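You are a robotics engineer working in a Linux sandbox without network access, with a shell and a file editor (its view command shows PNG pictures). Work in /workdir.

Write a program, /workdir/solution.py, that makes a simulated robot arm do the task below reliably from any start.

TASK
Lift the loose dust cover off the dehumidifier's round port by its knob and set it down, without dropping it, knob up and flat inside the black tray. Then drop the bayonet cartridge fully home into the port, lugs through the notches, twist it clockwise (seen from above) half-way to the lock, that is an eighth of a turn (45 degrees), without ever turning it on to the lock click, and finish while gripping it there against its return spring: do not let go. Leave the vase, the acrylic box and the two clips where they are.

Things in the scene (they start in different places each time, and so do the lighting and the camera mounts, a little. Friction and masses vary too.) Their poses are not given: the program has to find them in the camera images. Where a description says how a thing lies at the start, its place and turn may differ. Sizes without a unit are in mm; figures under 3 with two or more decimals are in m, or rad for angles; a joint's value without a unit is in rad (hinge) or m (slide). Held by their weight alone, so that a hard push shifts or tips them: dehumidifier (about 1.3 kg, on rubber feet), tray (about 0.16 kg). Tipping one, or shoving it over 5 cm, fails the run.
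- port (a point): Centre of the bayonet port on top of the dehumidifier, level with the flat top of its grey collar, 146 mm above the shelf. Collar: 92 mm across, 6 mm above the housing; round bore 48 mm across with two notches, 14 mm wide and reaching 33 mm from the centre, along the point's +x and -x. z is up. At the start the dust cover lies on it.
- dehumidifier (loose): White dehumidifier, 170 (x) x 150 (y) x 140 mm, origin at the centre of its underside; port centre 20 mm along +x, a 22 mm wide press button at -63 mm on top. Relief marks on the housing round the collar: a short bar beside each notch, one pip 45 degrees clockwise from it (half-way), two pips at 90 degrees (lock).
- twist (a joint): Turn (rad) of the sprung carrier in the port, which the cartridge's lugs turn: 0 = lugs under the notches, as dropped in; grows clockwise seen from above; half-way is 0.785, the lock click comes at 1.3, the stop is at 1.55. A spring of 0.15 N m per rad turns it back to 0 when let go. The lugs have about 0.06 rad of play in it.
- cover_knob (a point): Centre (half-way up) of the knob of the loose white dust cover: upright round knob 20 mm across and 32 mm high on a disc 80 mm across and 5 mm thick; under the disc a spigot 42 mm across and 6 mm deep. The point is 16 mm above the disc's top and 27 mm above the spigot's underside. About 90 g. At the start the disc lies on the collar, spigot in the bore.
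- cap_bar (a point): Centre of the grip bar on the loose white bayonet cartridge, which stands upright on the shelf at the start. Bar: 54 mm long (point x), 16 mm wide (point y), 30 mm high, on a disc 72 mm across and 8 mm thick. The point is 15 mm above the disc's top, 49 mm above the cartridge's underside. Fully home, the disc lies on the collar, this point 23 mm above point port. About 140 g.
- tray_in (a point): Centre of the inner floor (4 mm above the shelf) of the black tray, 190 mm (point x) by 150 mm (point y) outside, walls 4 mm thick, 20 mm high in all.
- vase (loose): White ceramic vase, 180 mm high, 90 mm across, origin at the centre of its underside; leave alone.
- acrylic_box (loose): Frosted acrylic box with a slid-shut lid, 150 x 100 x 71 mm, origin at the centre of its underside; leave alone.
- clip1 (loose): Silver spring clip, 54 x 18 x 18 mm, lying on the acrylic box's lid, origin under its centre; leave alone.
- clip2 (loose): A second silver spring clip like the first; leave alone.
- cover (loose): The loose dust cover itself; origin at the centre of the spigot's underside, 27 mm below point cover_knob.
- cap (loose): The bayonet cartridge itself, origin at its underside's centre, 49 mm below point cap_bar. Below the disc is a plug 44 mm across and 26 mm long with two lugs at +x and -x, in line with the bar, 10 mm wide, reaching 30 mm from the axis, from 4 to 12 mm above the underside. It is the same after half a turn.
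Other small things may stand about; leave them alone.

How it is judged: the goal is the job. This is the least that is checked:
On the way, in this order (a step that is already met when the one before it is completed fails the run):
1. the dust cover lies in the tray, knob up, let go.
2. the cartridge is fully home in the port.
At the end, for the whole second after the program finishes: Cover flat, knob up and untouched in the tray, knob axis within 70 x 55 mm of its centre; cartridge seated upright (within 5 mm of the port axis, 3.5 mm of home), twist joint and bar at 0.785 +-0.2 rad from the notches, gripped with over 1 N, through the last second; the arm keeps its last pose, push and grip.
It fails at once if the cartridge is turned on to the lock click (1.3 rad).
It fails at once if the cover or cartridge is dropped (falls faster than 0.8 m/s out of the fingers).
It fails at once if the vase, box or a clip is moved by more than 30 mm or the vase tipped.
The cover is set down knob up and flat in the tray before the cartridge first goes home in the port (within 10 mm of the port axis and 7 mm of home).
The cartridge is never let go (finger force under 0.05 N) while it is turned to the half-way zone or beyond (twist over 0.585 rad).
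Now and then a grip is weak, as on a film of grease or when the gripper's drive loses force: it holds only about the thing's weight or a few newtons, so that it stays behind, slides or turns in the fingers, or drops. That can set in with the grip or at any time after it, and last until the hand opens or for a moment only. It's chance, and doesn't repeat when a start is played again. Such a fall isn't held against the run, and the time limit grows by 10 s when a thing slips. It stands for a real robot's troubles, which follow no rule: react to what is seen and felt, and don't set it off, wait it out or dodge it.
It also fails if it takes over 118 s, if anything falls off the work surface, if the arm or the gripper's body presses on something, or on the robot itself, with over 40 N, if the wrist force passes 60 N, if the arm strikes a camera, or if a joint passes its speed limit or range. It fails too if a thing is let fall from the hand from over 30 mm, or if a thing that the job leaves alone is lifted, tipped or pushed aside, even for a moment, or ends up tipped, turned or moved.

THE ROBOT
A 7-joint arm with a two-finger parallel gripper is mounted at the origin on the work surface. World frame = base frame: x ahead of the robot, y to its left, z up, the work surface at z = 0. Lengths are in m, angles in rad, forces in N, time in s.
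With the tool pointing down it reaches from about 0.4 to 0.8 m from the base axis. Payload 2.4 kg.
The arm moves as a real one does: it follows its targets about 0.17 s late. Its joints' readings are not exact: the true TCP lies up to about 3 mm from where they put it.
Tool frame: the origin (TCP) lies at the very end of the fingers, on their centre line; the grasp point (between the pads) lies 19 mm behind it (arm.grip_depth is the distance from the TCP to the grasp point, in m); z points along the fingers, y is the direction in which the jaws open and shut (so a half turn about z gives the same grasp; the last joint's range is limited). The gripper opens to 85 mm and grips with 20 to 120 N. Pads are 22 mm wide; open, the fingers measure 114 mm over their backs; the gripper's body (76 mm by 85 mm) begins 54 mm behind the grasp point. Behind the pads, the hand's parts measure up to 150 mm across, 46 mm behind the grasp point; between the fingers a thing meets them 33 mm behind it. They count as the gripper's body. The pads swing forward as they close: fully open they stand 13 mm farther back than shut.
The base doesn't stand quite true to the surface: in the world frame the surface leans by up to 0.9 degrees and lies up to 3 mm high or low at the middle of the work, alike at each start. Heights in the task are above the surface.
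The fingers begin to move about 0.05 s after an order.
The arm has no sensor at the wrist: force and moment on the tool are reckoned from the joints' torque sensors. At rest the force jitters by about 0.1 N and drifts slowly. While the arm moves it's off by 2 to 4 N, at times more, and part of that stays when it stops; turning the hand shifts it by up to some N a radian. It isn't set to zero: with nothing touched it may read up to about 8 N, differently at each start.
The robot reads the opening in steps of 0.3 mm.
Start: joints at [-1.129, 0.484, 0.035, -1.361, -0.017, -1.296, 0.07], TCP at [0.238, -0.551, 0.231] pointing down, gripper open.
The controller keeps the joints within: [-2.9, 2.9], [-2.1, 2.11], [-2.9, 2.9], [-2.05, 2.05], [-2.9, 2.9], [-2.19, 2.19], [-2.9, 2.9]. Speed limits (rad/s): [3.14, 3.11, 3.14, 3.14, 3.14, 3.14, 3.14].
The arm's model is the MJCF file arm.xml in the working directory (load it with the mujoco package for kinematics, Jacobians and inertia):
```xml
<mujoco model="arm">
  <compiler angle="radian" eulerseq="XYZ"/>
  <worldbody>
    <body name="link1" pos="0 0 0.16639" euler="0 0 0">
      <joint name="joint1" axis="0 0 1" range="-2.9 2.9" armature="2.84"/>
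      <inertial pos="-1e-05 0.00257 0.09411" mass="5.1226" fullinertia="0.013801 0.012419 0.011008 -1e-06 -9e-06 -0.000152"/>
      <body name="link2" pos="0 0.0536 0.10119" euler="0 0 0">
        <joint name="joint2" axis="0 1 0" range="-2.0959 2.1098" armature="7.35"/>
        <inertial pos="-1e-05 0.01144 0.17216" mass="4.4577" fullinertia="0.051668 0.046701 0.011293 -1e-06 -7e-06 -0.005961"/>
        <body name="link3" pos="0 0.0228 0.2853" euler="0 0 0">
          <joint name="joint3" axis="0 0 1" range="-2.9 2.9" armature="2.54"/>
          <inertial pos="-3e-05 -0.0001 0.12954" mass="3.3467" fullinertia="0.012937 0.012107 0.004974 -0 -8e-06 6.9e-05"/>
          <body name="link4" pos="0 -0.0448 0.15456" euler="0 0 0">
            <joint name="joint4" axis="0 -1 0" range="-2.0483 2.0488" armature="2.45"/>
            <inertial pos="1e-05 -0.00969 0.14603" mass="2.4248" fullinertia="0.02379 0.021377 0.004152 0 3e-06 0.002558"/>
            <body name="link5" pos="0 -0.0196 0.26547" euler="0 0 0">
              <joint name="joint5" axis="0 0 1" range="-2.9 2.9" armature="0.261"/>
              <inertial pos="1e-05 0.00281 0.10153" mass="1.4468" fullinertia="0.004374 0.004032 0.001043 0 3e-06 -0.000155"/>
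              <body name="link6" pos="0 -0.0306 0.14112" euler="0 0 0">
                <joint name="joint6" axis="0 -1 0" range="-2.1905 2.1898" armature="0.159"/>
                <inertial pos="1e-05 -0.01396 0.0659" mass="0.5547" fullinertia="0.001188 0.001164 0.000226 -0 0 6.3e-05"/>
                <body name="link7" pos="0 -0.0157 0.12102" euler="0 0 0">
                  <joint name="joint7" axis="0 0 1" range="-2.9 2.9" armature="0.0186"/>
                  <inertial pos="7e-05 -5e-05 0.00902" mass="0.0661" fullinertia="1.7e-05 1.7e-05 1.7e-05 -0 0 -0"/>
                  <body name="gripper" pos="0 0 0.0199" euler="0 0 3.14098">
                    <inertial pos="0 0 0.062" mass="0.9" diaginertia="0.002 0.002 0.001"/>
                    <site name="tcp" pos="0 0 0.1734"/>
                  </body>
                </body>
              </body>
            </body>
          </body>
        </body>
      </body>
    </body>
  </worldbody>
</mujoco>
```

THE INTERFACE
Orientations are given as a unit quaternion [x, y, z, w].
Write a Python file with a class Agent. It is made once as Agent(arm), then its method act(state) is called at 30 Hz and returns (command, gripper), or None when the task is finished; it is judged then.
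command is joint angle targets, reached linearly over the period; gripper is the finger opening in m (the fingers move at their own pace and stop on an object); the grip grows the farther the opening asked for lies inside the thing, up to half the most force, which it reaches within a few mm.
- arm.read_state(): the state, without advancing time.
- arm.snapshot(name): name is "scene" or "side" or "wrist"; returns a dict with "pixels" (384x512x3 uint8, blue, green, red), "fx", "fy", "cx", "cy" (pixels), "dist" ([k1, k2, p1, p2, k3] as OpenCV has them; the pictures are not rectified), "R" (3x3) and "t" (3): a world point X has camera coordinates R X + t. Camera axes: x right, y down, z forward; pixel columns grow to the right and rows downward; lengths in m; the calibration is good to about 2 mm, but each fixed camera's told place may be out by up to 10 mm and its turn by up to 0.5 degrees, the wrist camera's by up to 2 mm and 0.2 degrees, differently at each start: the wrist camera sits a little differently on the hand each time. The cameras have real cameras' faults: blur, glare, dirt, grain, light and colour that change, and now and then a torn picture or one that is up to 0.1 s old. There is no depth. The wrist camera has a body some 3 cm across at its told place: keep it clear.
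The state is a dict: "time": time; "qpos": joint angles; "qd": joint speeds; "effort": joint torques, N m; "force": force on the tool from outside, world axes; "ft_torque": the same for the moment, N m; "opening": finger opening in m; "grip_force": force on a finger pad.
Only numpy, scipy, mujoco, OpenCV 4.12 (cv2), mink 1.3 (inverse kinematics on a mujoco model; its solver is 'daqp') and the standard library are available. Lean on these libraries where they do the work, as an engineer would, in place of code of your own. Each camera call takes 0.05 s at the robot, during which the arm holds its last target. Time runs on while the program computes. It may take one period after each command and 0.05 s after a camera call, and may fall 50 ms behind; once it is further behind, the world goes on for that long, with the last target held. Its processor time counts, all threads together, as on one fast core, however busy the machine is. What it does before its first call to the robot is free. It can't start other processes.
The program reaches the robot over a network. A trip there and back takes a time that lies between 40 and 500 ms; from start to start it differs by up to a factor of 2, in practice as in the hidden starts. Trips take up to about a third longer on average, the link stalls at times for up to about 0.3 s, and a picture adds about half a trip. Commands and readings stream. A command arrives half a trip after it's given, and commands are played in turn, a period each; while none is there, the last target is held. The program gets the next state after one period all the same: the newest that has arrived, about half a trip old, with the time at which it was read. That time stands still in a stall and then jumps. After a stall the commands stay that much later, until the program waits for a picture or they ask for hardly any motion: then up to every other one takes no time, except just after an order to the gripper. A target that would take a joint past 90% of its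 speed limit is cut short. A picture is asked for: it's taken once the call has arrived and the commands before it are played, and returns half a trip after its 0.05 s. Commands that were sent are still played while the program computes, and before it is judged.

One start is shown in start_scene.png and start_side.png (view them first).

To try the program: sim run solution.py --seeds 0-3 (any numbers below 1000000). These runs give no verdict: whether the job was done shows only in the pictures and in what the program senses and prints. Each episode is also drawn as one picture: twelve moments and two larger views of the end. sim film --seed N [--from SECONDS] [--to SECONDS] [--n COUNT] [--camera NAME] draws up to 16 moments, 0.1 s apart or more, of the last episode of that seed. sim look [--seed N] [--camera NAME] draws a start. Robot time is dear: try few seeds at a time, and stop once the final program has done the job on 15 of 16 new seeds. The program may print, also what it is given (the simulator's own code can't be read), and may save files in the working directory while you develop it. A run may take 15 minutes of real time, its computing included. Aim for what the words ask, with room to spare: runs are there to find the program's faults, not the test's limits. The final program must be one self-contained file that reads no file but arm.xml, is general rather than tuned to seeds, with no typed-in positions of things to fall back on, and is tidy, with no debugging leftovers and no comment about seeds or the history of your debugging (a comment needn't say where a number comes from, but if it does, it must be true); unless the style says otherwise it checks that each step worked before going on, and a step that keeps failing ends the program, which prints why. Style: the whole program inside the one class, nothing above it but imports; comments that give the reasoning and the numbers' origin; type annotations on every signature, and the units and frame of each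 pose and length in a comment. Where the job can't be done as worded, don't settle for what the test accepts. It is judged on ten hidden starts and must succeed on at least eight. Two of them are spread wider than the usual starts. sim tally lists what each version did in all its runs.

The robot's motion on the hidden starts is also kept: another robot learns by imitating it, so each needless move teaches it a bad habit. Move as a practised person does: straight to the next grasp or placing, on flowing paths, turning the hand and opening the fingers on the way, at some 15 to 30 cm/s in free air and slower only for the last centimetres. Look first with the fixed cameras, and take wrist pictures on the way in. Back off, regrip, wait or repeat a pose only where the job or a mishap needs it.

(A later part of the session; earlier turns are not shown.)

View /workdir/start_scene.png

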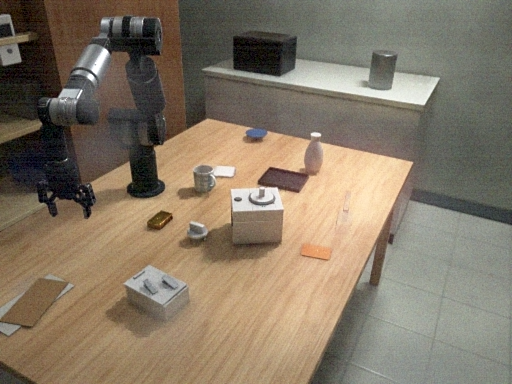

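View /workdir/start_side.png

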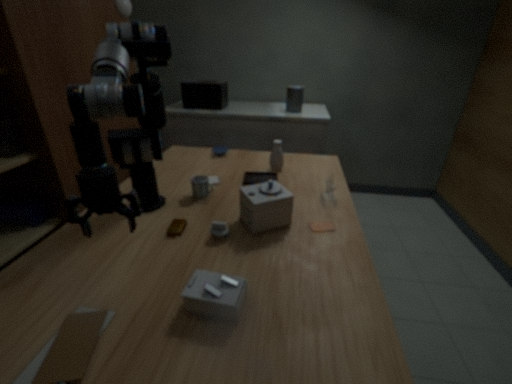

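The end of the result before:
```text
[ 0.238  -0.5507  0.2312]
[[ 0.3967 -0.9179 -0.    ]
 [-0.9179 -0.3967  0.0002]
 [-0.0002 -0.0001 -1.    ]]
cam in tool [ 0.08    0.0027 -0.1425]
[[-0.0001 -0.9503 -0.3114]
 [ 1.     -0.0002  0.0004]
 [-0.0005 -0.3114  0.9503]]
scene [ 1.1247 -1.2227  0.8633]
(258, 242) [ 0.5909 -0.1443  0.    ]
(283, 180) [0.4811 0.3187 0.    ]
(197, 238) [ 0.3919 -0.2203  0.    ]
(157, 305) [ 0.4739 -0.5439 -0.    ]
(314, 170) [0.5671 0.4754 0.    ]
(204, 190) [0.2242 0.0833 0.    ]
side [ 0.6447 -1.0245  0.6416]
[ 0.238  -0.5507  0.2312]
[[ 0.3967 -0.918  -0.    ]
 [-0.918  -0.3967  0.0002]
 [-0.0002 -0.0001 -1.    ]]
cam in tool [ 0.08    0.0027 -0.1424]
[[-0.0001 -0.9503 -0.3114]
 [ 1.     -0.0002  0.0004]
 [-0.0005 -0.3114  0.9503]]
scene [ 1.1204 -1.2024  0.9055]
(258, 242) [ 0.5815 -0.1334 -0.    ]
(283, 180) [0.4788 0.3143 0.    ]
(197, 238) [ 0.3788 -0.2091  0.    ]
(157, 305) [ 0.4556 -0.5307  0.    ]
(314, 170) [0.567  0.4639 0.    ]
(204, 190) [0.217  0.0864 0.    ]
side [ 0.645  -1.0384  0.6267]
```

```bash
cd /workdir; cat > cap1.py <<'E'
import numpy as np, pickle, time, os, mujoco, mink
class Agent:
    def __init__(s, arm):
        s.arm=arm
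        s.m=mujoco.MjModel.from_xml_path('arm.xml'); s.cfg=mink.Configuration(s.m)
        s.task=mink.FrameTask('tcp','site',1.0,1.0); s.post=mink.PostureTask(s.m,np.array([0,0,1e-2,0,0,0,0]))
        s.post.set_target(np.zeros(7))
        s.g=s.run(); s.log=[]; s.pics=[]; s.op=0.085
    def ik(s,p):
        c,n=np.cos(p[3]),np.sin(p[3])
        R=np.array([[c,n,0],[n,-c,0],[0,0,-1]])
        s.task.set_target(mink.SE3.from_rotation_and_translation(mink.SO3.from_matrix(R),p[:3]))
        for i in range(2):
            s.cfg.integrate_inplace(mink.solve_ik(s.cfg,[s.task],1.0,'daqp',1e-6),1.0)
        return s.cfg.q
    def move(s,p,T):
        p=np.array(p,float); p0=s.p.copy(); n=int(T*30)
        for i in range(1,n+1):
            u=i/n; s.p=p0+(p-p0)*(u**3*(10-15*u+6*u*u)); yield s.ik(s.p),s.op
    def snap(s,n):
        d=s.arm.snapshot(n); d['name']=n; d['st']=s.arm.read_state(); d['p']=s.p.copy(); s.pics.append(d)
    def run(s):
        s.cfg.update(s.st['qpos']); T=s.cfg.get_transform_frame_to_world('tcp','site'); R=T.rotation().as_matrix()
        s.p=np.r_[T.translation(),np.arctan2(R[1,0],R[0,0])]
        s.snap('scene'); s.snap('side')
        yield from s.move([0.50,-0.05,0.31,0],2.8)
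        s.snap('wrist'); 
        yield from s.move(s.p,0.3)
        s.snap('wrist')
        pickle.dump(dict(pics=s.pics,log=s.log),open(f'data/a{time.time_ns()}.pkl','wb'))
    def act(s, st):
        s.st=st
        r=next(s.g,None)
        if r is not None: s.log.append((st,r[0].copy(),s.p.copy()))
        return r
E
sim run cap1.py --seeds 2-9; python -c "
import cv2,numpy as np,pickle,glob
ims=[pickle.load(open(f,'rb'))['pics'][2]['pixels'] for f in sorted(glob.glob('data/a*'))]
ims+= [ims[0]*0]
cv2.imwrite('m.png',np.vstack([np.hstack(ims[i:i+3]) for i in range(0,9,3)]))"
```

View /workdir/m.png

```text
seed 2: ran (6.21 s)
  peaks (forces smoothed over 0.04 s; joint_speed as a share of its limit): {'wrist_N': 0.5, 'joint_speed': 0.15}
seed 3: ran (6.32 s)
  peaks (forces smoothed over 0.04 s; joint_speed as a share of its limit): {'wrist_N': 0.94, 'joint_speed': 0.15}
seed 4: ran (5.74 s)
  peaks (forces smoothed over 0.04 s; joint_speed as a share of its limit): {'wrist_N': 0.42, 'joint_speed': 0.15}
seed 5: ran (5.96 s)
  peaks (forces smoothed over 0.04 s; joint_speed as a share of its limit): {'wrist_N': 1.77, 'joint_speed': 0.15}
seed 6: ran (5.82 s)
  peaks (forces smoothed over 0.04 s; joint_speed as a share of its limit): {'wrist_N': 0.65, 'joint_speed': 0.15}
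seed 7: ran (6.06 s)
  peaks (forces smoothed over 0.04 s; joint_speed as a share of its limit): {'wrist_N': 0.72, 'joint_speed': 0.15}
seed 8: ran (6.6 s)
  peaks (forces smoothed over 0.04 s; joint_speed as a share of its limit): {'wrist_N': 1.99, 'joint_speed': 0.15}
seed 9: ran (5.7 s)
  peaks (forces smoothed over 0.04 s; joint_speed as a share of its limit): {'wrist_N': 0.41, 'joint_speed': 0.15}
seed 2 drawn, picture: /workdir/pics/film_10_2.png
seed 3 drawn, picture: /workdir/pics/film_10_3.png
seed 4 drawn, picture: /workdir/pics/film_10_4.png
seed 5 drawn, picture: /workdir/pics/film_10_5.png
seed 6 drawn, picture: /workdir/pics/film_10_6.png
seed 7 drawn, picture: /workdir/pics/film_10_7.png
seed 8 drawn, picture: /workdir/pics/film_10_8.png
seed 9 drawn, picture: /workdir/pics/film_10_9.png
8 run
```

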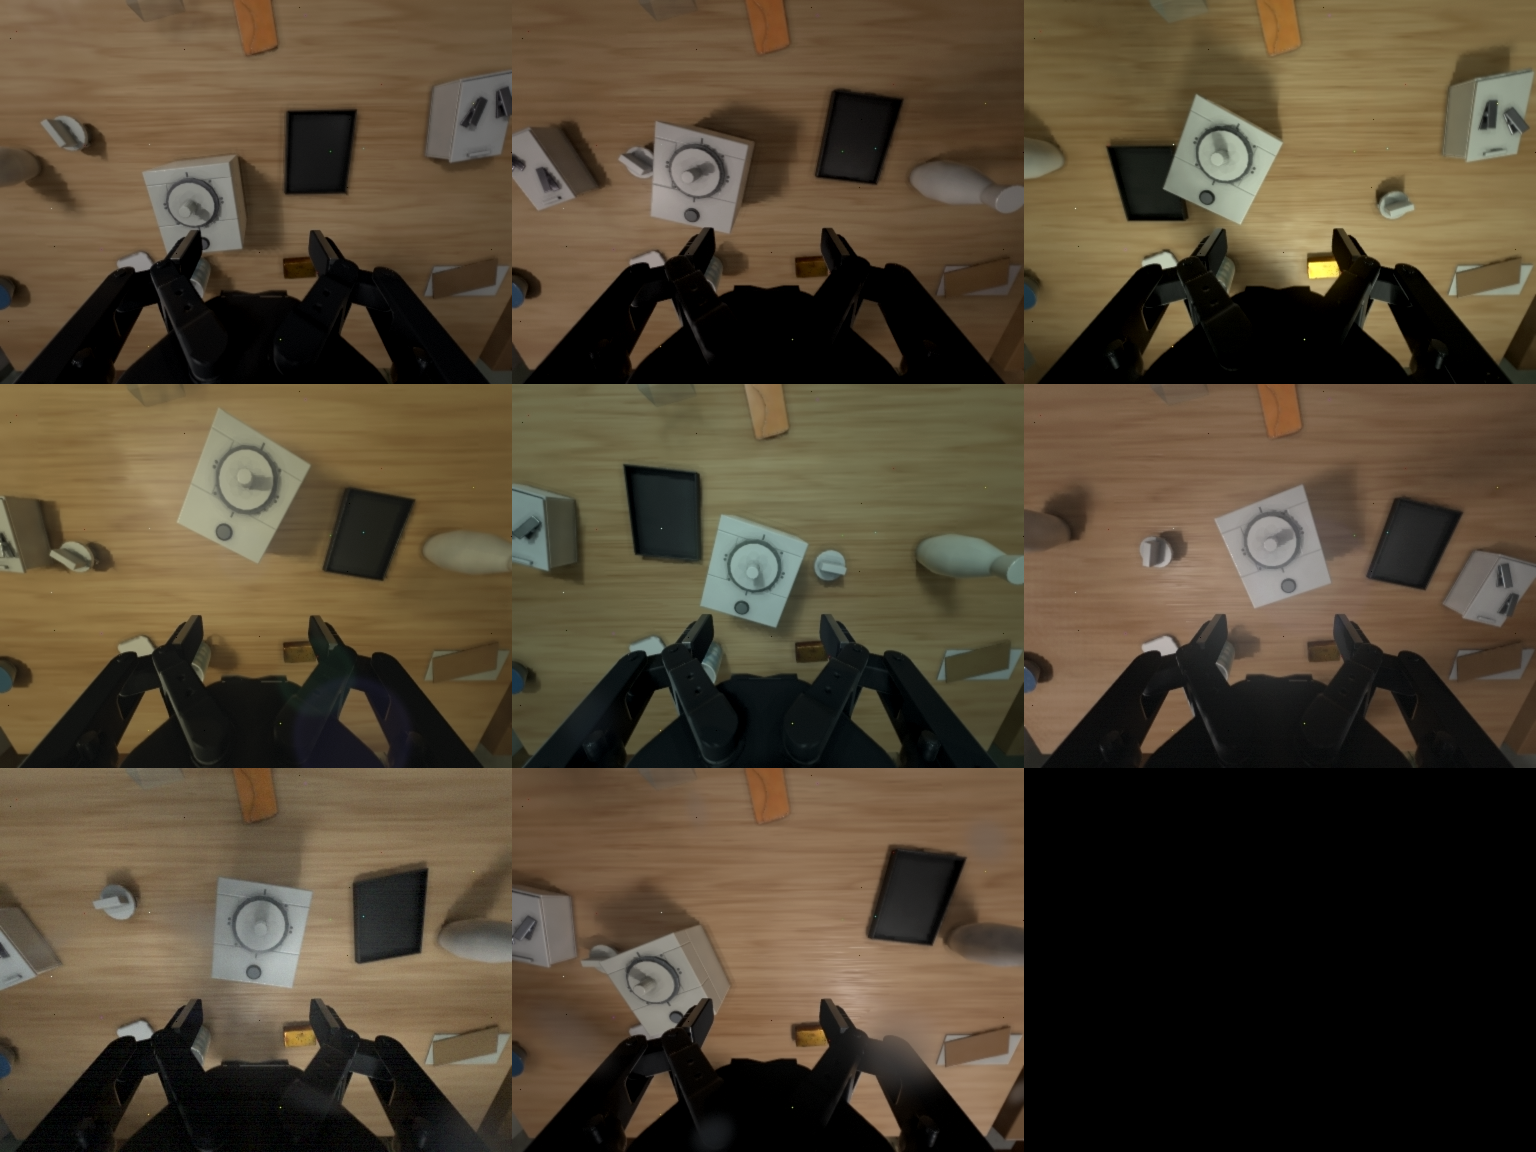

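```bash
cd /workdir; cat > v.py <<'E'
import cv2,numpy as np,pickle,glob,mujoco
np.set_printoptions(precision=4,suppress=True,linewidth=160)
m=mujoco.MjModel.from_xml_path('arm.xml'); d=mujoco.MjData(m)
def fk(q):
    d.qpos[:]=q; mujoco.mj_kinematics(m,d); return d.site_xpos[0].copy(), d.site_xmat[0].reshape(3,3).copy()
D=[pickle.load(open(f,'rb')) for f in sorted(glob.glob('data/a*'))]
for o in D:
    print([round(p['st']['time'],2) for p in o['pics']], [ (-np.array(p['R']).T@p['t']) for p in o['pics'][2:]], fk(o['pics'][3]['st']['qpos'])[0]-o['pics'][3]['p'][:3])
for st,q,p in D[0]['log'][::3]: print(round(st['time'],3),p,fk(st['qpos'])[0],st['force'],st['ft_torque'])
ims=[np.hstack([cv2.resize(o['pics'][k]['pixels'][60:260,20:340],None,fx=2.4,fy=2.4,interpolation=cv2.INTER_CUBIC) for k in (2,3)]) for o in D[2:5]]
cv2.imwrite('m.png',np.vstack(ims))
ims=[o['pics'][k]['pixels'][100:340,100:400] for o in D for k in (0,1)]
cv2.imwrite('m2.png',cv2.resize(np.vstack([np.hstack(ims[i:i+4]) for i in range(0,16,4)]),None,fx=1.3,fy=1.3))
E
python v.py
```

View /workdir/m.png

View /workdir/m2.png

```text
[0.33, 0.76, 4.09, 4.87] [array([ 0.5791, -0.0548,  0.452 ]), array([ 0.58  , -0.0527,  0.4524])] [ 0. -0. -0.]
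[0.41, 0.72, 3.9, 4.53] [array([ 0.5787, -0.0557,  0.4519]), array([ 0.5799, -0.0528,  0.4524])] [-0. -0. -0.]
[0.22, 0.53, 3.6, 4.36] [array([ 0.5787, -0.0556,  0.4519]), array([ 0.58  , -0.0527,  0.4524])] [-0. -0.  0.]
[0.28, 0.76, 4.02, 4.73] [array([ 0.5787, -0.0556,  0.4519]), array([ 0.58  , -0.0527,  0.4524])] [ 0. -0.  0.]
[0.33, 0.68, 3.95, 4.65] [array([ 0.5787, -0.0556,  0.4519]), array([ 0.58  , -0.0527,  0.4524])] [-0. -0. -0.]
[0.25, 0.56, 3.69, 4.29] [array([ 0.5787, -0.0556,  0.4519]), array([ 0.5799, -0.0528,  0.4524])] [-0. -0. -0.]
[0.17, 0.52, 3.82, 4.43] [array([ 0.5787, -0.0556,  0.4519]), array([ 0.5799, -0.0528,  0.4524])] [-0. -0. -0.]
[0.37, 0.88, 4.34, 5.17] [array([ 0.5787, -0.0557,  0.4519]), array([ 0.58  , -0.0527,  0.4524])] [-0. -0. -0.]
0.0 [ 0.238  -0.5507  0.2312 -1.1629] [ 0.238  -0.5507  0.2312] [1.2475 0.6701 1.4352] [-0.0167 -0.0928  0.0527]
0.85 [ 0.2383 -0.5502  0.2313 -1.1617] [ 0.238  -0.5508  0.2312] [1.0964 0.5495 1.4627] [-0.0177 -0.0799  0.0488]
0.95 [ 0.2393 -0.5482  0.2316 -1.157 ] [ 0.238  -0.5508  0.2313] [1.1681 0.6171 1.4852] [-0.0138 -0.0909  0.0493]
1.067 [ 0.2417 -0.5437  0.2323 -1.1466] [ 0.238  -0.5507  0.2312] [1.1527 0.7205 1.4006] [-0.0153 -0.0898  0.0546]
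1.117 [ 0.2456 -0.5362  0.2335 -1.1292] [ 0.238  -0.5508  0.2312] [1.2675 0.6568 1.2025] [-0.0149 -0.0841  0.0559]
1.25 [ 0.2513 -0.5253  0.2352 -1.1037] [ 0.238  -0.5508  0.2314] [1.1864 0.7368 1.3938] [-0.0107 -0.0804  0.0516]
1.375 [ 0.259  -0.5107  0.2375 -1.0699] [ 0.2382 -0.5506  0.2321] [1.2747 0.4352 1.2361] [-0.0151 -0.0874  0.0611]
1.467 [ 0.2685 -0.4924  0.2404 -1.0275] [ 0.239  -0.5488  0.2324] [ 0.9531 -0.4769  0.9735] [-0.0705 -0.0659  0.0425]
1.575 [ 0.2799 -0.4706  0.2438 -0.9769] [ 0.2412 -0.5435  0.2327] [-0.2768 -1.3861  0.8797] [-0.1126  0.0124 -0.004 ]
1.667 [ 0.293  -0.4456  0.2478 -0.9188] [ 0.2452 -0.5362  0.2336] [-0.9524 -0.921  -0.4982] [-0.0356  0.0626 -0.0318]
1.775 [ 0.3076 -0.4178  0.2521 -0.8542] [ 0.2518 -0.5242  0.2354] [-0.2361 -2.3429  0.4618] [-0.1722  0.008  -0.0231]
1.867 [ 0.3233 -0.3876  0.2569 -0.7841] [ 0.2589 -0.5108  0.2376] [ 0.8344 -2.1457 -0.665 ] [-0.1097 -0.0446  0.0186]
1.967 [ 0.34   -0.3557  0.2619 -0.71  ] [ 0.2685 -0.4928  0.2405] [ 1.0263 -2.5657 -0.6218] [-0.1395 -0.0521  0.0178]
2.042 [ 0.3573 -0.3227  0.2671 -0.6333] [ 0.2768 -0.4771  0.2431] [ 0.3393 -1.9157 -1.0484] [-0.0809 -0.0175  0.0014]
2.175 [ 0.3748 -0.2892  0.2724 -0.5555] [ 0.2939 -0.4447  0.2483] [-0.9893 -1.8768 -0.3931] [-0.1209  0.066  -0.0624]
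2.275 [ 0.3923 -0.2559  0.2776 -0.4782] [ 0.3085 -0.417   0.2528] [-0.1443 -1.395  -0.0673] [-0.1078  0.0287 -0.0365]
2.367 [ 0.4092 -0.2236  0.2827 -0.4031] [ 0.3232 -0.3899  0.2572] [ 0.2978 -1.4516 -0.8267] [-0.0715  0.018  -0.0302]
2.442 [ 0.4253 -0.1927  0.2875 -0.3315] [ 0.3357 -0.3665  0.2609] [ 0.1836 -1.9479 -1.1036] [-0.0652  0.0069 -0.0223]
2.567 [ 0.4403 -0.1641  0.2921 -0.2649] [ 0.3572 -0.3256  0.2674] [-0.811  -1.3453  0.5692] [-0.1095  0.0293 -0.056 ]
2.658 [ 0.4539 -0.1381  0.2961 -0.2046] [ 0.3731 -0.2951  0.2722] [-0.9662 -1.5817 -0.725 ] [-0.0854  0.099  -0.0815]
2.775 [ 0.4659 -0.1152  0.2997 -0.1514] [ 0.3932 -0.2564  0.2783] [ 0.8527 -1.1614  0.4092] [-0.073  -0.053  -0.0229]
2.858 [ 0.4761 -0.0957  0.3028 -0.1062] [ 0.4073 -0.2294  0.2826] [ 0.3718 -1.1392  0.7569] [-0.0804 -0.04   -0.0316]
2.95 [ 0.4843 -0.0799  0.3053 -0.0695] [ 0.4214 -0.2007  0.2864] [-0.2983 -0.549  -0.8958] [-0.0186  0.0371 -0.0366]
3.05 [ 0.4907 -0.0678  0.3072 -0.0413] [ 0.4356 -0.1721  0.2902] [0.4563 0.1072 0.3193] [ 0.0165 -0.0437 -0.0254]
3.158 [ 0.4952 -0.0592  0.3086 -0.0213] [ 0.4476 -0.1486  0.2946] [-0.7676 -1.8908 -0.2903] [-0.1225  0.0478 -0.0761]
3.225 [ 0.498  -0.0537  0.3094 -0.0087] [ 0.4556 -0.1341  0.2975] [-0.1674 -2.357  -0.0069] [-0.1327  0.0247 -0.0875]
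3.317 [ 0.4995 -0.051   0.3098 -0.0022] [ 0.4665 -0.1142  0.3005] [-0.9861 -1.7098  0.1085] [-0.1077  0.0835 -0.0946]
3.458 [ 0.5    -0.0501  0.31   -0.0002] [ 0.4801 -0.0884  0.304 ] [-0.6378 -1.1146  0.0435] [-0.0685  0.0294 -0.0703]
3.542 [ 0.5  -0.05  0.31  0.  ] [ 0.4863 -0.0766  0.3057] [-0.4263 -0.9638  0.3859] [-0.0773  0.0038 -0.0694]
4.167 [ 0.5  -0.05  0.31  0.  ] [ 0.4998 -0.0505  0.31  ] [-1.1177 -0.1968 -0.3078] [-0.0074  0.0866 -0.0137]
4.267 [ 0.5  -0.05  0.31  0.  ] [ 0.4999 -0.0504  0.31  ] [-0.9372 -0.0442 -0.4144] [-0.0036  0.0871 -0.0248]
```

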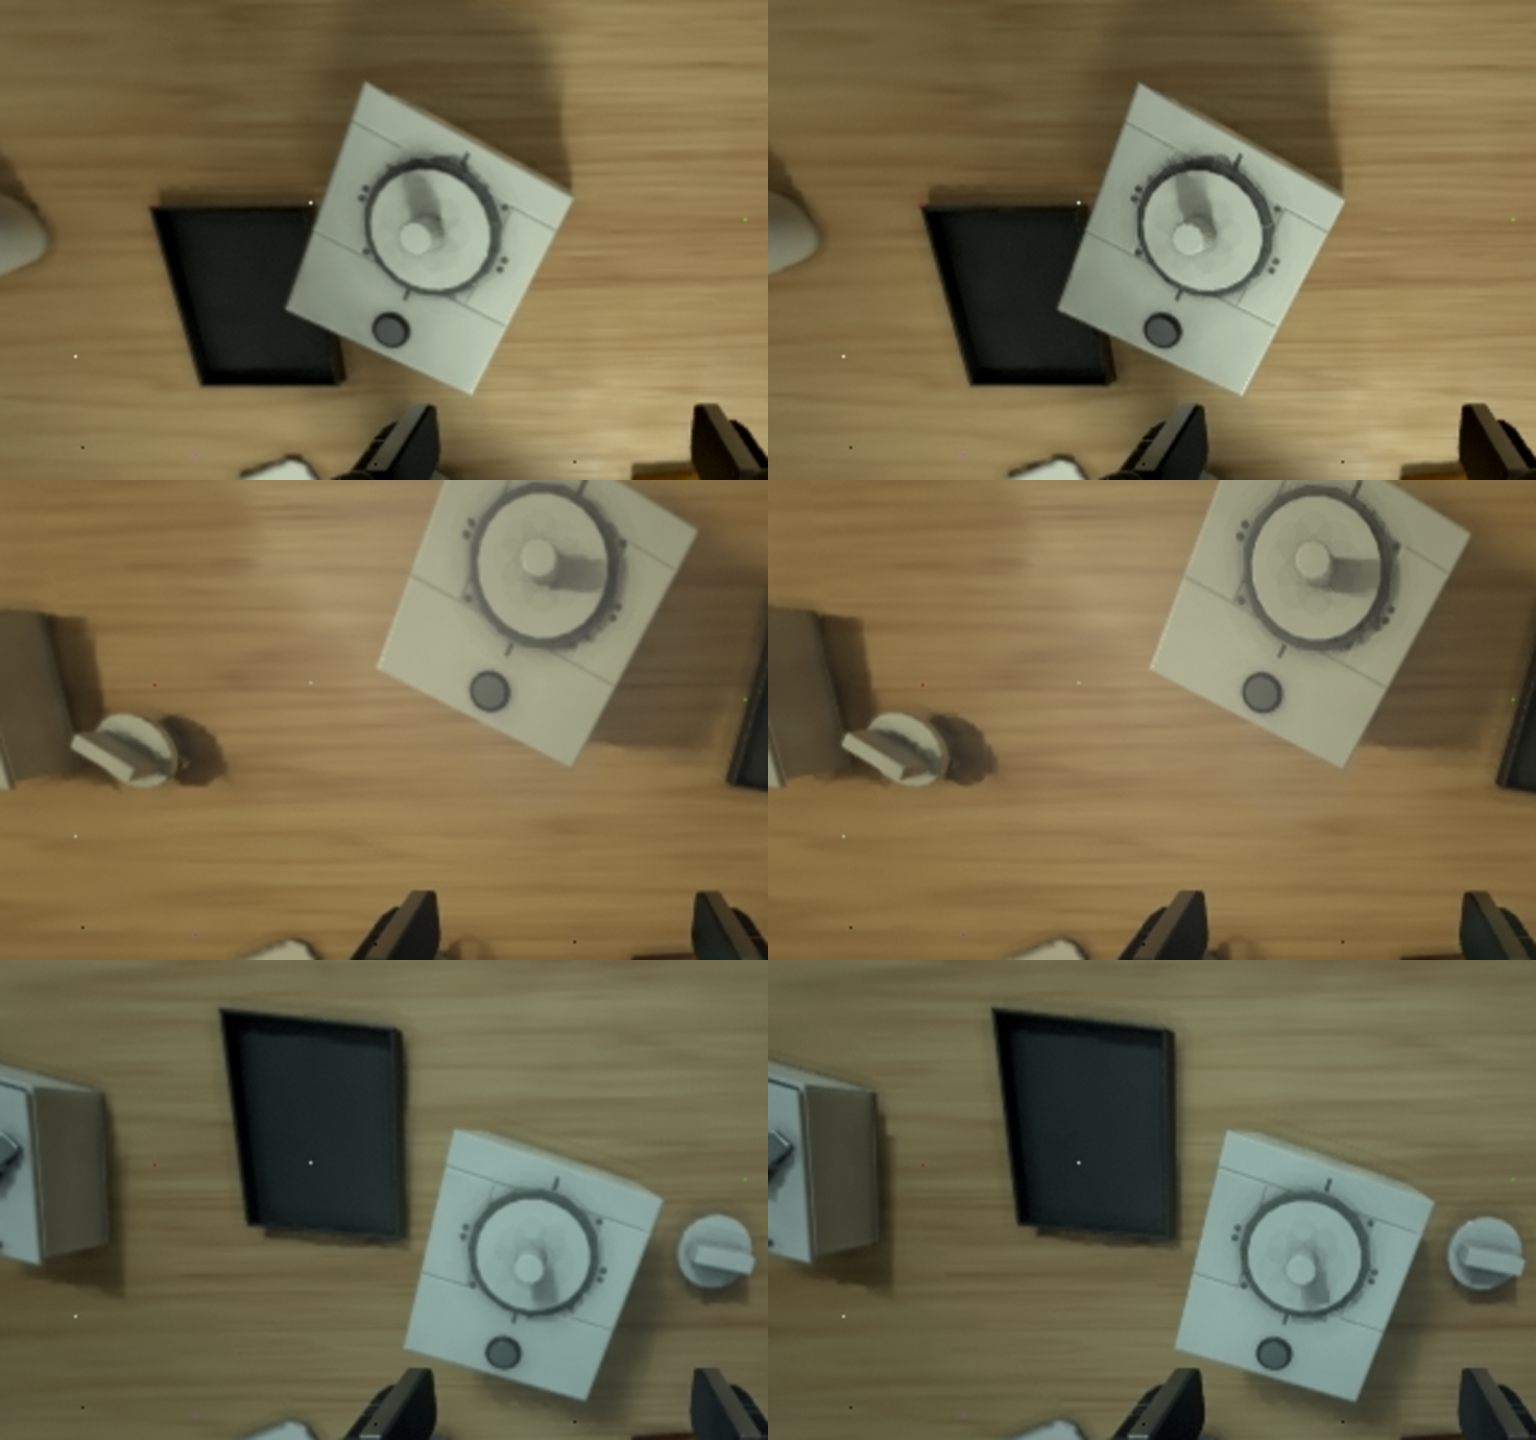

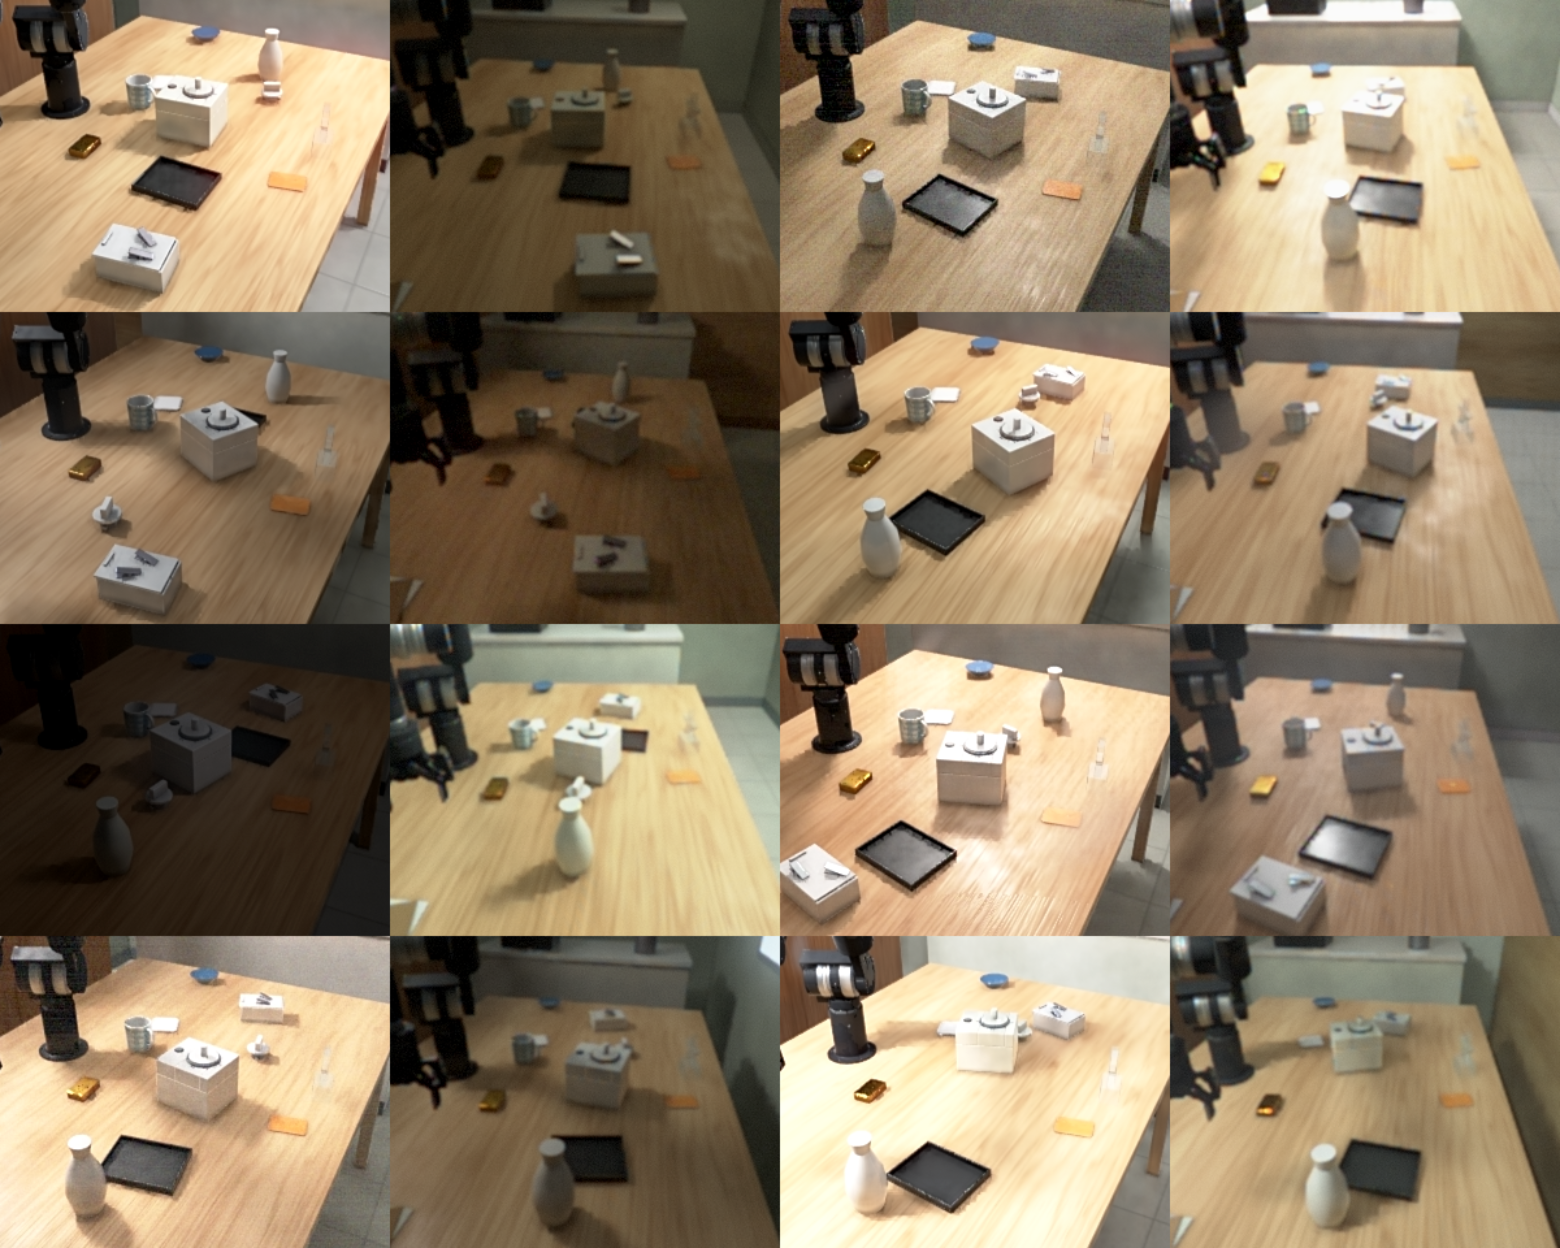

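```bash
cd /workdir; cat > vis.py <<'E'
import cv2,numpy as np,pickle,glob,time
from types import SimpleNamespace as NS
np.set_printoptions(precision=4,suppress=True,linewidth=160)
def view(d):
    K=np.array([[d['fx'],0,d['cx']],[0,d['fy'],d['cy']],[0,0,1]])
    im=cv2.undistort(d['pixels'],K,np.array(d['dist']))
    f=np.log(cv2.GaussianBlur(im.astype(np.float32),(0,0),0.8)+6)
    feat=np.dstack([f.mean(2),f[...,0]-f[...,2]])
    R,t=np.array(d['R']),np.array(d['t'])
    return NS(im=im,feat=feat,P=K@np.c_[R,t],eye=-R.T@t)
def ring(r,n,zf,zn,pl,pc,c=0.):
    a=(np.arange(n)+.5)*2*np.pi/n; N=np.c_[np.cos(a),np.sin(a)]
    return np.c_[N*r+[c,0],N,np.tile([zf,zn,pl,pc],(n,1))]
def rect(lx,ly,step,zf,zn,pl,pc,c=0.):
    rows=[]
    for N,a,b in (((1,0),lx,ly),((-1,0),lx,ly),((0,1),ly,lx),((0,-1),ly,lx)):
        n=max(1,round(b/step))
        for s in ((np.arange(n)+.5)/n-.5)*b*.9:
            rows.append([N[0]*a/2-N[1]*s+c,N[1]*a/2+N[0]*s,*N,zf,zn,pl,pc])
    return np.array(rows)
def proj(v,X):
    h=X@v.P[:,:3].T.astype(X.dtype)+v.P[:,3].astype(X.dtype)
    return h[...,:2]/np.maximum(h[...,2:],1e-3)
def score(v,mod,poses,d):
    poses=poses.astype(np.float32); mod=mod.astype(np.float32)
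    turn=np.exp(1j*poses[:,3:4])
    p=(mod[:,0]+1j*mod[:,1])*turn+(poses[:,:1]+1j*poses[:,1:2]); n=(mod[:,2]+1j*mod[:,3])*turn
    near=((np.complex64(v.eye[0]+1j*v.eye[1])-p)*n.conj()).real>0
    z=np.where(near,mod[:,5],mod[:,4])+poses[:,2:3]
    F=[]
    for q in (p-n*d,p+n*d):
        uv=proj(v,np.stack([q.real,q.imag,z],-1))
        F.append(cv2.remap(v.feat,uv,None,cv2.INTER_LINEAR,borderMode=cv2.BORDER_CONSTANT,borderValue=(np.nan,np.nan)))
    D=F[0]-F[1]
    l=np.tanh(D[...,0]/.2); c=np.tanh(D[...,1]/.15)
    s=np.where(mod[:,6]==0,np.abs(l)*(mod[:,7]==0),l*mod[:,6])+c*mod[:,7]
    return np.nan_to_num(s).sum(1)/np.maximum(np.abs(mod[:,6:8]).sum(1),1).sum()
def grid(*ax): return np.stack(np.meshgrid(*ax,indexing='ij'),-1).reshape(-1,4)
def draw(im,v,mod,pose,col,k=2):
    t=np.exp(1j*pose[3]); p=(mod[:,0]+1j*mod[:,1])*t+pose[0]+1j*pose[1]; n=(mod[:,2]+1j*mod[:,3])*t
    z=np.where(((v.eye[0]+1j*v.eye[1]-p)*n.conj()).real>0,mod[:,5],mod[:,4])+pose[2]
    for u in proj(v,np.c_[p.real,p.imag,z]): cv2.circle(im,tuple(int(round(x)) for x in (u+.5)*k-.5),1,col,-1)
def search(vs,blob,mod,area,step,d,yaws,keep=12):
    g=grid(np.arange(area[0],area[1],step),np.arange(area[2],area[3],step),[0],[0])
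    s=sum(score(v,blob[0],g,blob[1]) for v in vs)
    out=[]
    for k in range(keep):
        c=g[s.argmax()]; s[np.hypot(*(g[:,:2]-c[:2]).T)<2.5*step]=-9
        o=np.arange(-2,3)*step*.6
        h=grid(c[0]+o,c[1]+o,[0],yaws); t=sum(score(v,mod,h,d) for v in vs)/len(vs)
        out.append((t.max(),h[t.argmax()]))
    out.sort(key=lambda a:-a[0]); 
    sec=[a[0] for a in out if np.hypot(*(a[1][:2]-out[0][1][:2]))>.06]
    return out[0][1],out[0][0],max(sec+[0])
if __name__=='__main__':
    D=[pickle.load(open(f,'rb')) for f in sorted(glob.glob('data/a*'))]
    ims=[]
    for o in D:
        sc,sd,_,w=[view(p) for p in o['pics']]
        t=time.process_time()
        box=rect(.17,.15,.03,.14,0,0,1)
        a=search([sc,sd],(ring(.095,24,.14,0,0,1),.025),box,(.3,.85,-.45,.45),.015,.01,np.arange(0,np.pi,.2),6)
        t1=time.process_time()
        H=np.vstack([rect(.17,.15,.03,.14,.14,1,1,-.02),ring(.047,16,.146,.14,-1,0),ring(.039,16,.151,.151,1,0),ring(.011,8,.143,.14,-1,0,-.083)])
        b=search([w],(H[22:54],.003),H,(a[0][0]-.08,a[0][0]+.08,a[0][1]-.08,a[0][1]+.08),.003,.003,np.arange(-np.pi,np.pi,.08),3)
        T=rect(.19,.15,.025,.02,0,-1,1)
        c=search([w,sc],(ring(.09,24,.02,0,-1,1),.025),T,(.25,.85,-.6,.6),.015,.008,np.arange(0,np.pi,.12),6)
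        C=np.vstack([ring(.036,24,.034,.026,1,1),rect(.054,.016,.009,.064,.064,0,0)])
        e=search([w],(C[:24],.008),C,(.25,.85,-.6,.6),.007,.005,np.arange(0,np.pi,.2))
        print(a,b,c,e,t1-t,time.process_time()-t1,sep='\n'); print()
        im=cv2.resize(w.im,None,fx=2,fy=2)
        draw(im,w,box,a[0],(255,0,0));draw(im,w,H,b[0],(0,0,255));draw(im,w,T,c[0],(0,255,0));draw(im,w,C,e[0],(255,0,255))
        ims.append(im[50:550])
    cv2.imwrite('m.png',np.vstack([np.hstack(ims[i:i+2]) for i in range(0,8,2)]))
E
python vis.py
```

View /workdir/m.png

```text
(array([0.45 , 0.051, 0.   , 0.2  ]), np.float32(0.71390796), np.float32(0.48363626))
(array([0.4618, 0.0628, 0.    , 0.1384]), np.float32(0.7770072), np.float32(0.25682563))
(array([ 0.526, -0.195,  0.   ,  0.   ]), np.float32(0.73442066), np.float32(0.27890825))
(array([0.5818, 0.3548, 0.    , 0.4   ]), np.float32(0.7818792), np.float32(0.6292173))
0.06406953000000004
0.47360125500000017

(array([0.486, 0.075, 0.   , 2.8  ]), np.float32(0.4814726), np.float32(0.45702758))
(array([ 0.5188,  0.067 ,  0.    , -0.2616]), np.float32(0.9364972), np.float32(0.26612622))
(array([ 0.556, -0.255,  0.   ,  3.   ]), np.float32(0.7931833), np.float32(0.28942475))
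(array([0.5188, 0.24  , 0.    , 0.8   ]), np.float32(0.6387712), np.float32(0.59894973))
0.054059590000000046
0.3890046899999997

(array([0.519, 0.06 , 0.   , 2.6  ]), np.float32(0.8731522), np.float32(0.43413186))
(array([ 0.5458,  0.0382,  0.    , -0.5016]), np.float32(0.95504236), np.float32(0.23334594))
(array([0.466, 0.267, 0.   , 3.   ]), np.float32(0.46979868), np.float32(0.27676526))
(array([ 0.411 , -0.3298,  0.    ,  1.8   ]), np.float32(0.7862197), np.float32(0.605413))
0.05381969000000009
0.39169827999999995

(array([ 0.609, -0.015,  0.   ,  2.6  ]), np.float32(0.8000056), np.float32(0.37066793))
(array([ 0.6292, -0.0392,  0.    , -0.5016]), np.float32(0.8691527), np.float32(0.20104162))
(array([ 0.535, -0.309,  0.   ,  3.   ]), np.float32(0.7604084), np.float32(0.2182173))
(array([0.495, 0.366, 0.   , 1.   ]), np.float32(0.83704966), np.float32(0.52569747))
0.05688444000000015
0.36320408000000004

(array([ 0.471, -0.009,  0.   ,  2.8  ]), np.float32(0.7594564), np.float32(0.49178755))
(array([ 0.499 , -0.029 ,  0.    , -0.3416]), np.float32(0.9152409), np.float32(0.20933633))
(array([0.577, 0.18 , 0.   , 3.   ]), np.float32(0.8144275), np.float32(0.2635609))
(array([ 0.474, -0.194,  0.   ,  1.4  ]), np.float32(0.9424344), np.float32(0.50453055))
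0.0564679899999998
0.3552514800000002

(array([ 0.501, -0.03 ,  0.   ,  0.4  ]), np.float32(0.58644783), np.float32(0.4586233))
(array([ 0.541 , -0.038 ,  0.    ,  0.3784]), np.float32(0.8176089), np.float32(0.18698695))
(array([ 0.514, -0.36 ,  0.   ,  2.88 ]), np.float32(0.68393546), np.float32(0.2305682))
(array([0.5062, 0.233 , 0.    , 3.    ]), np.float32(0.8172366), np.float32(0.5693619))
0.040173349999999886
0.33226720000000043

(array([ 0.519, -0.045,  0.   ,  3.   ]), np.float32(0.78495824), np.float32(0.41154146))
(array([ 0.541 , -0.0608,  0.    , -0.1816]), np.float32(0.81985354), np.float32(0.18955901))
(array([ 0.544, -0.351,  0.   ,  0.12 ]), np.float32(0.7671408), np.float32(0.23195389))
(array([0.579 , 0.2498, 0.    , 1.8   ]), np.float32(0.82129055), np.float32(0.66177255))
0.04131021999999973
0.3701949400000002

(array([0.435, 0.135, 0.   , 0.2  ]), np.float32(0.540186), np.float32(0.5233952))
(array([0.4432, 0.1552, 0.    , 0.3784]), np.float32(0.66551775), np.float32(0.24424437))
(array([ 0.586, -0.39 ,  0.   ,  3.   ]), np.float32(0.5784508), np.float32(0.20911498))
(array([0.25  , 0.2666, 0.    , 1.4   ]), np.float32(0.6176231), np.float32(0.58242536))
0.04099066000000029
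0.3701460109999992
```

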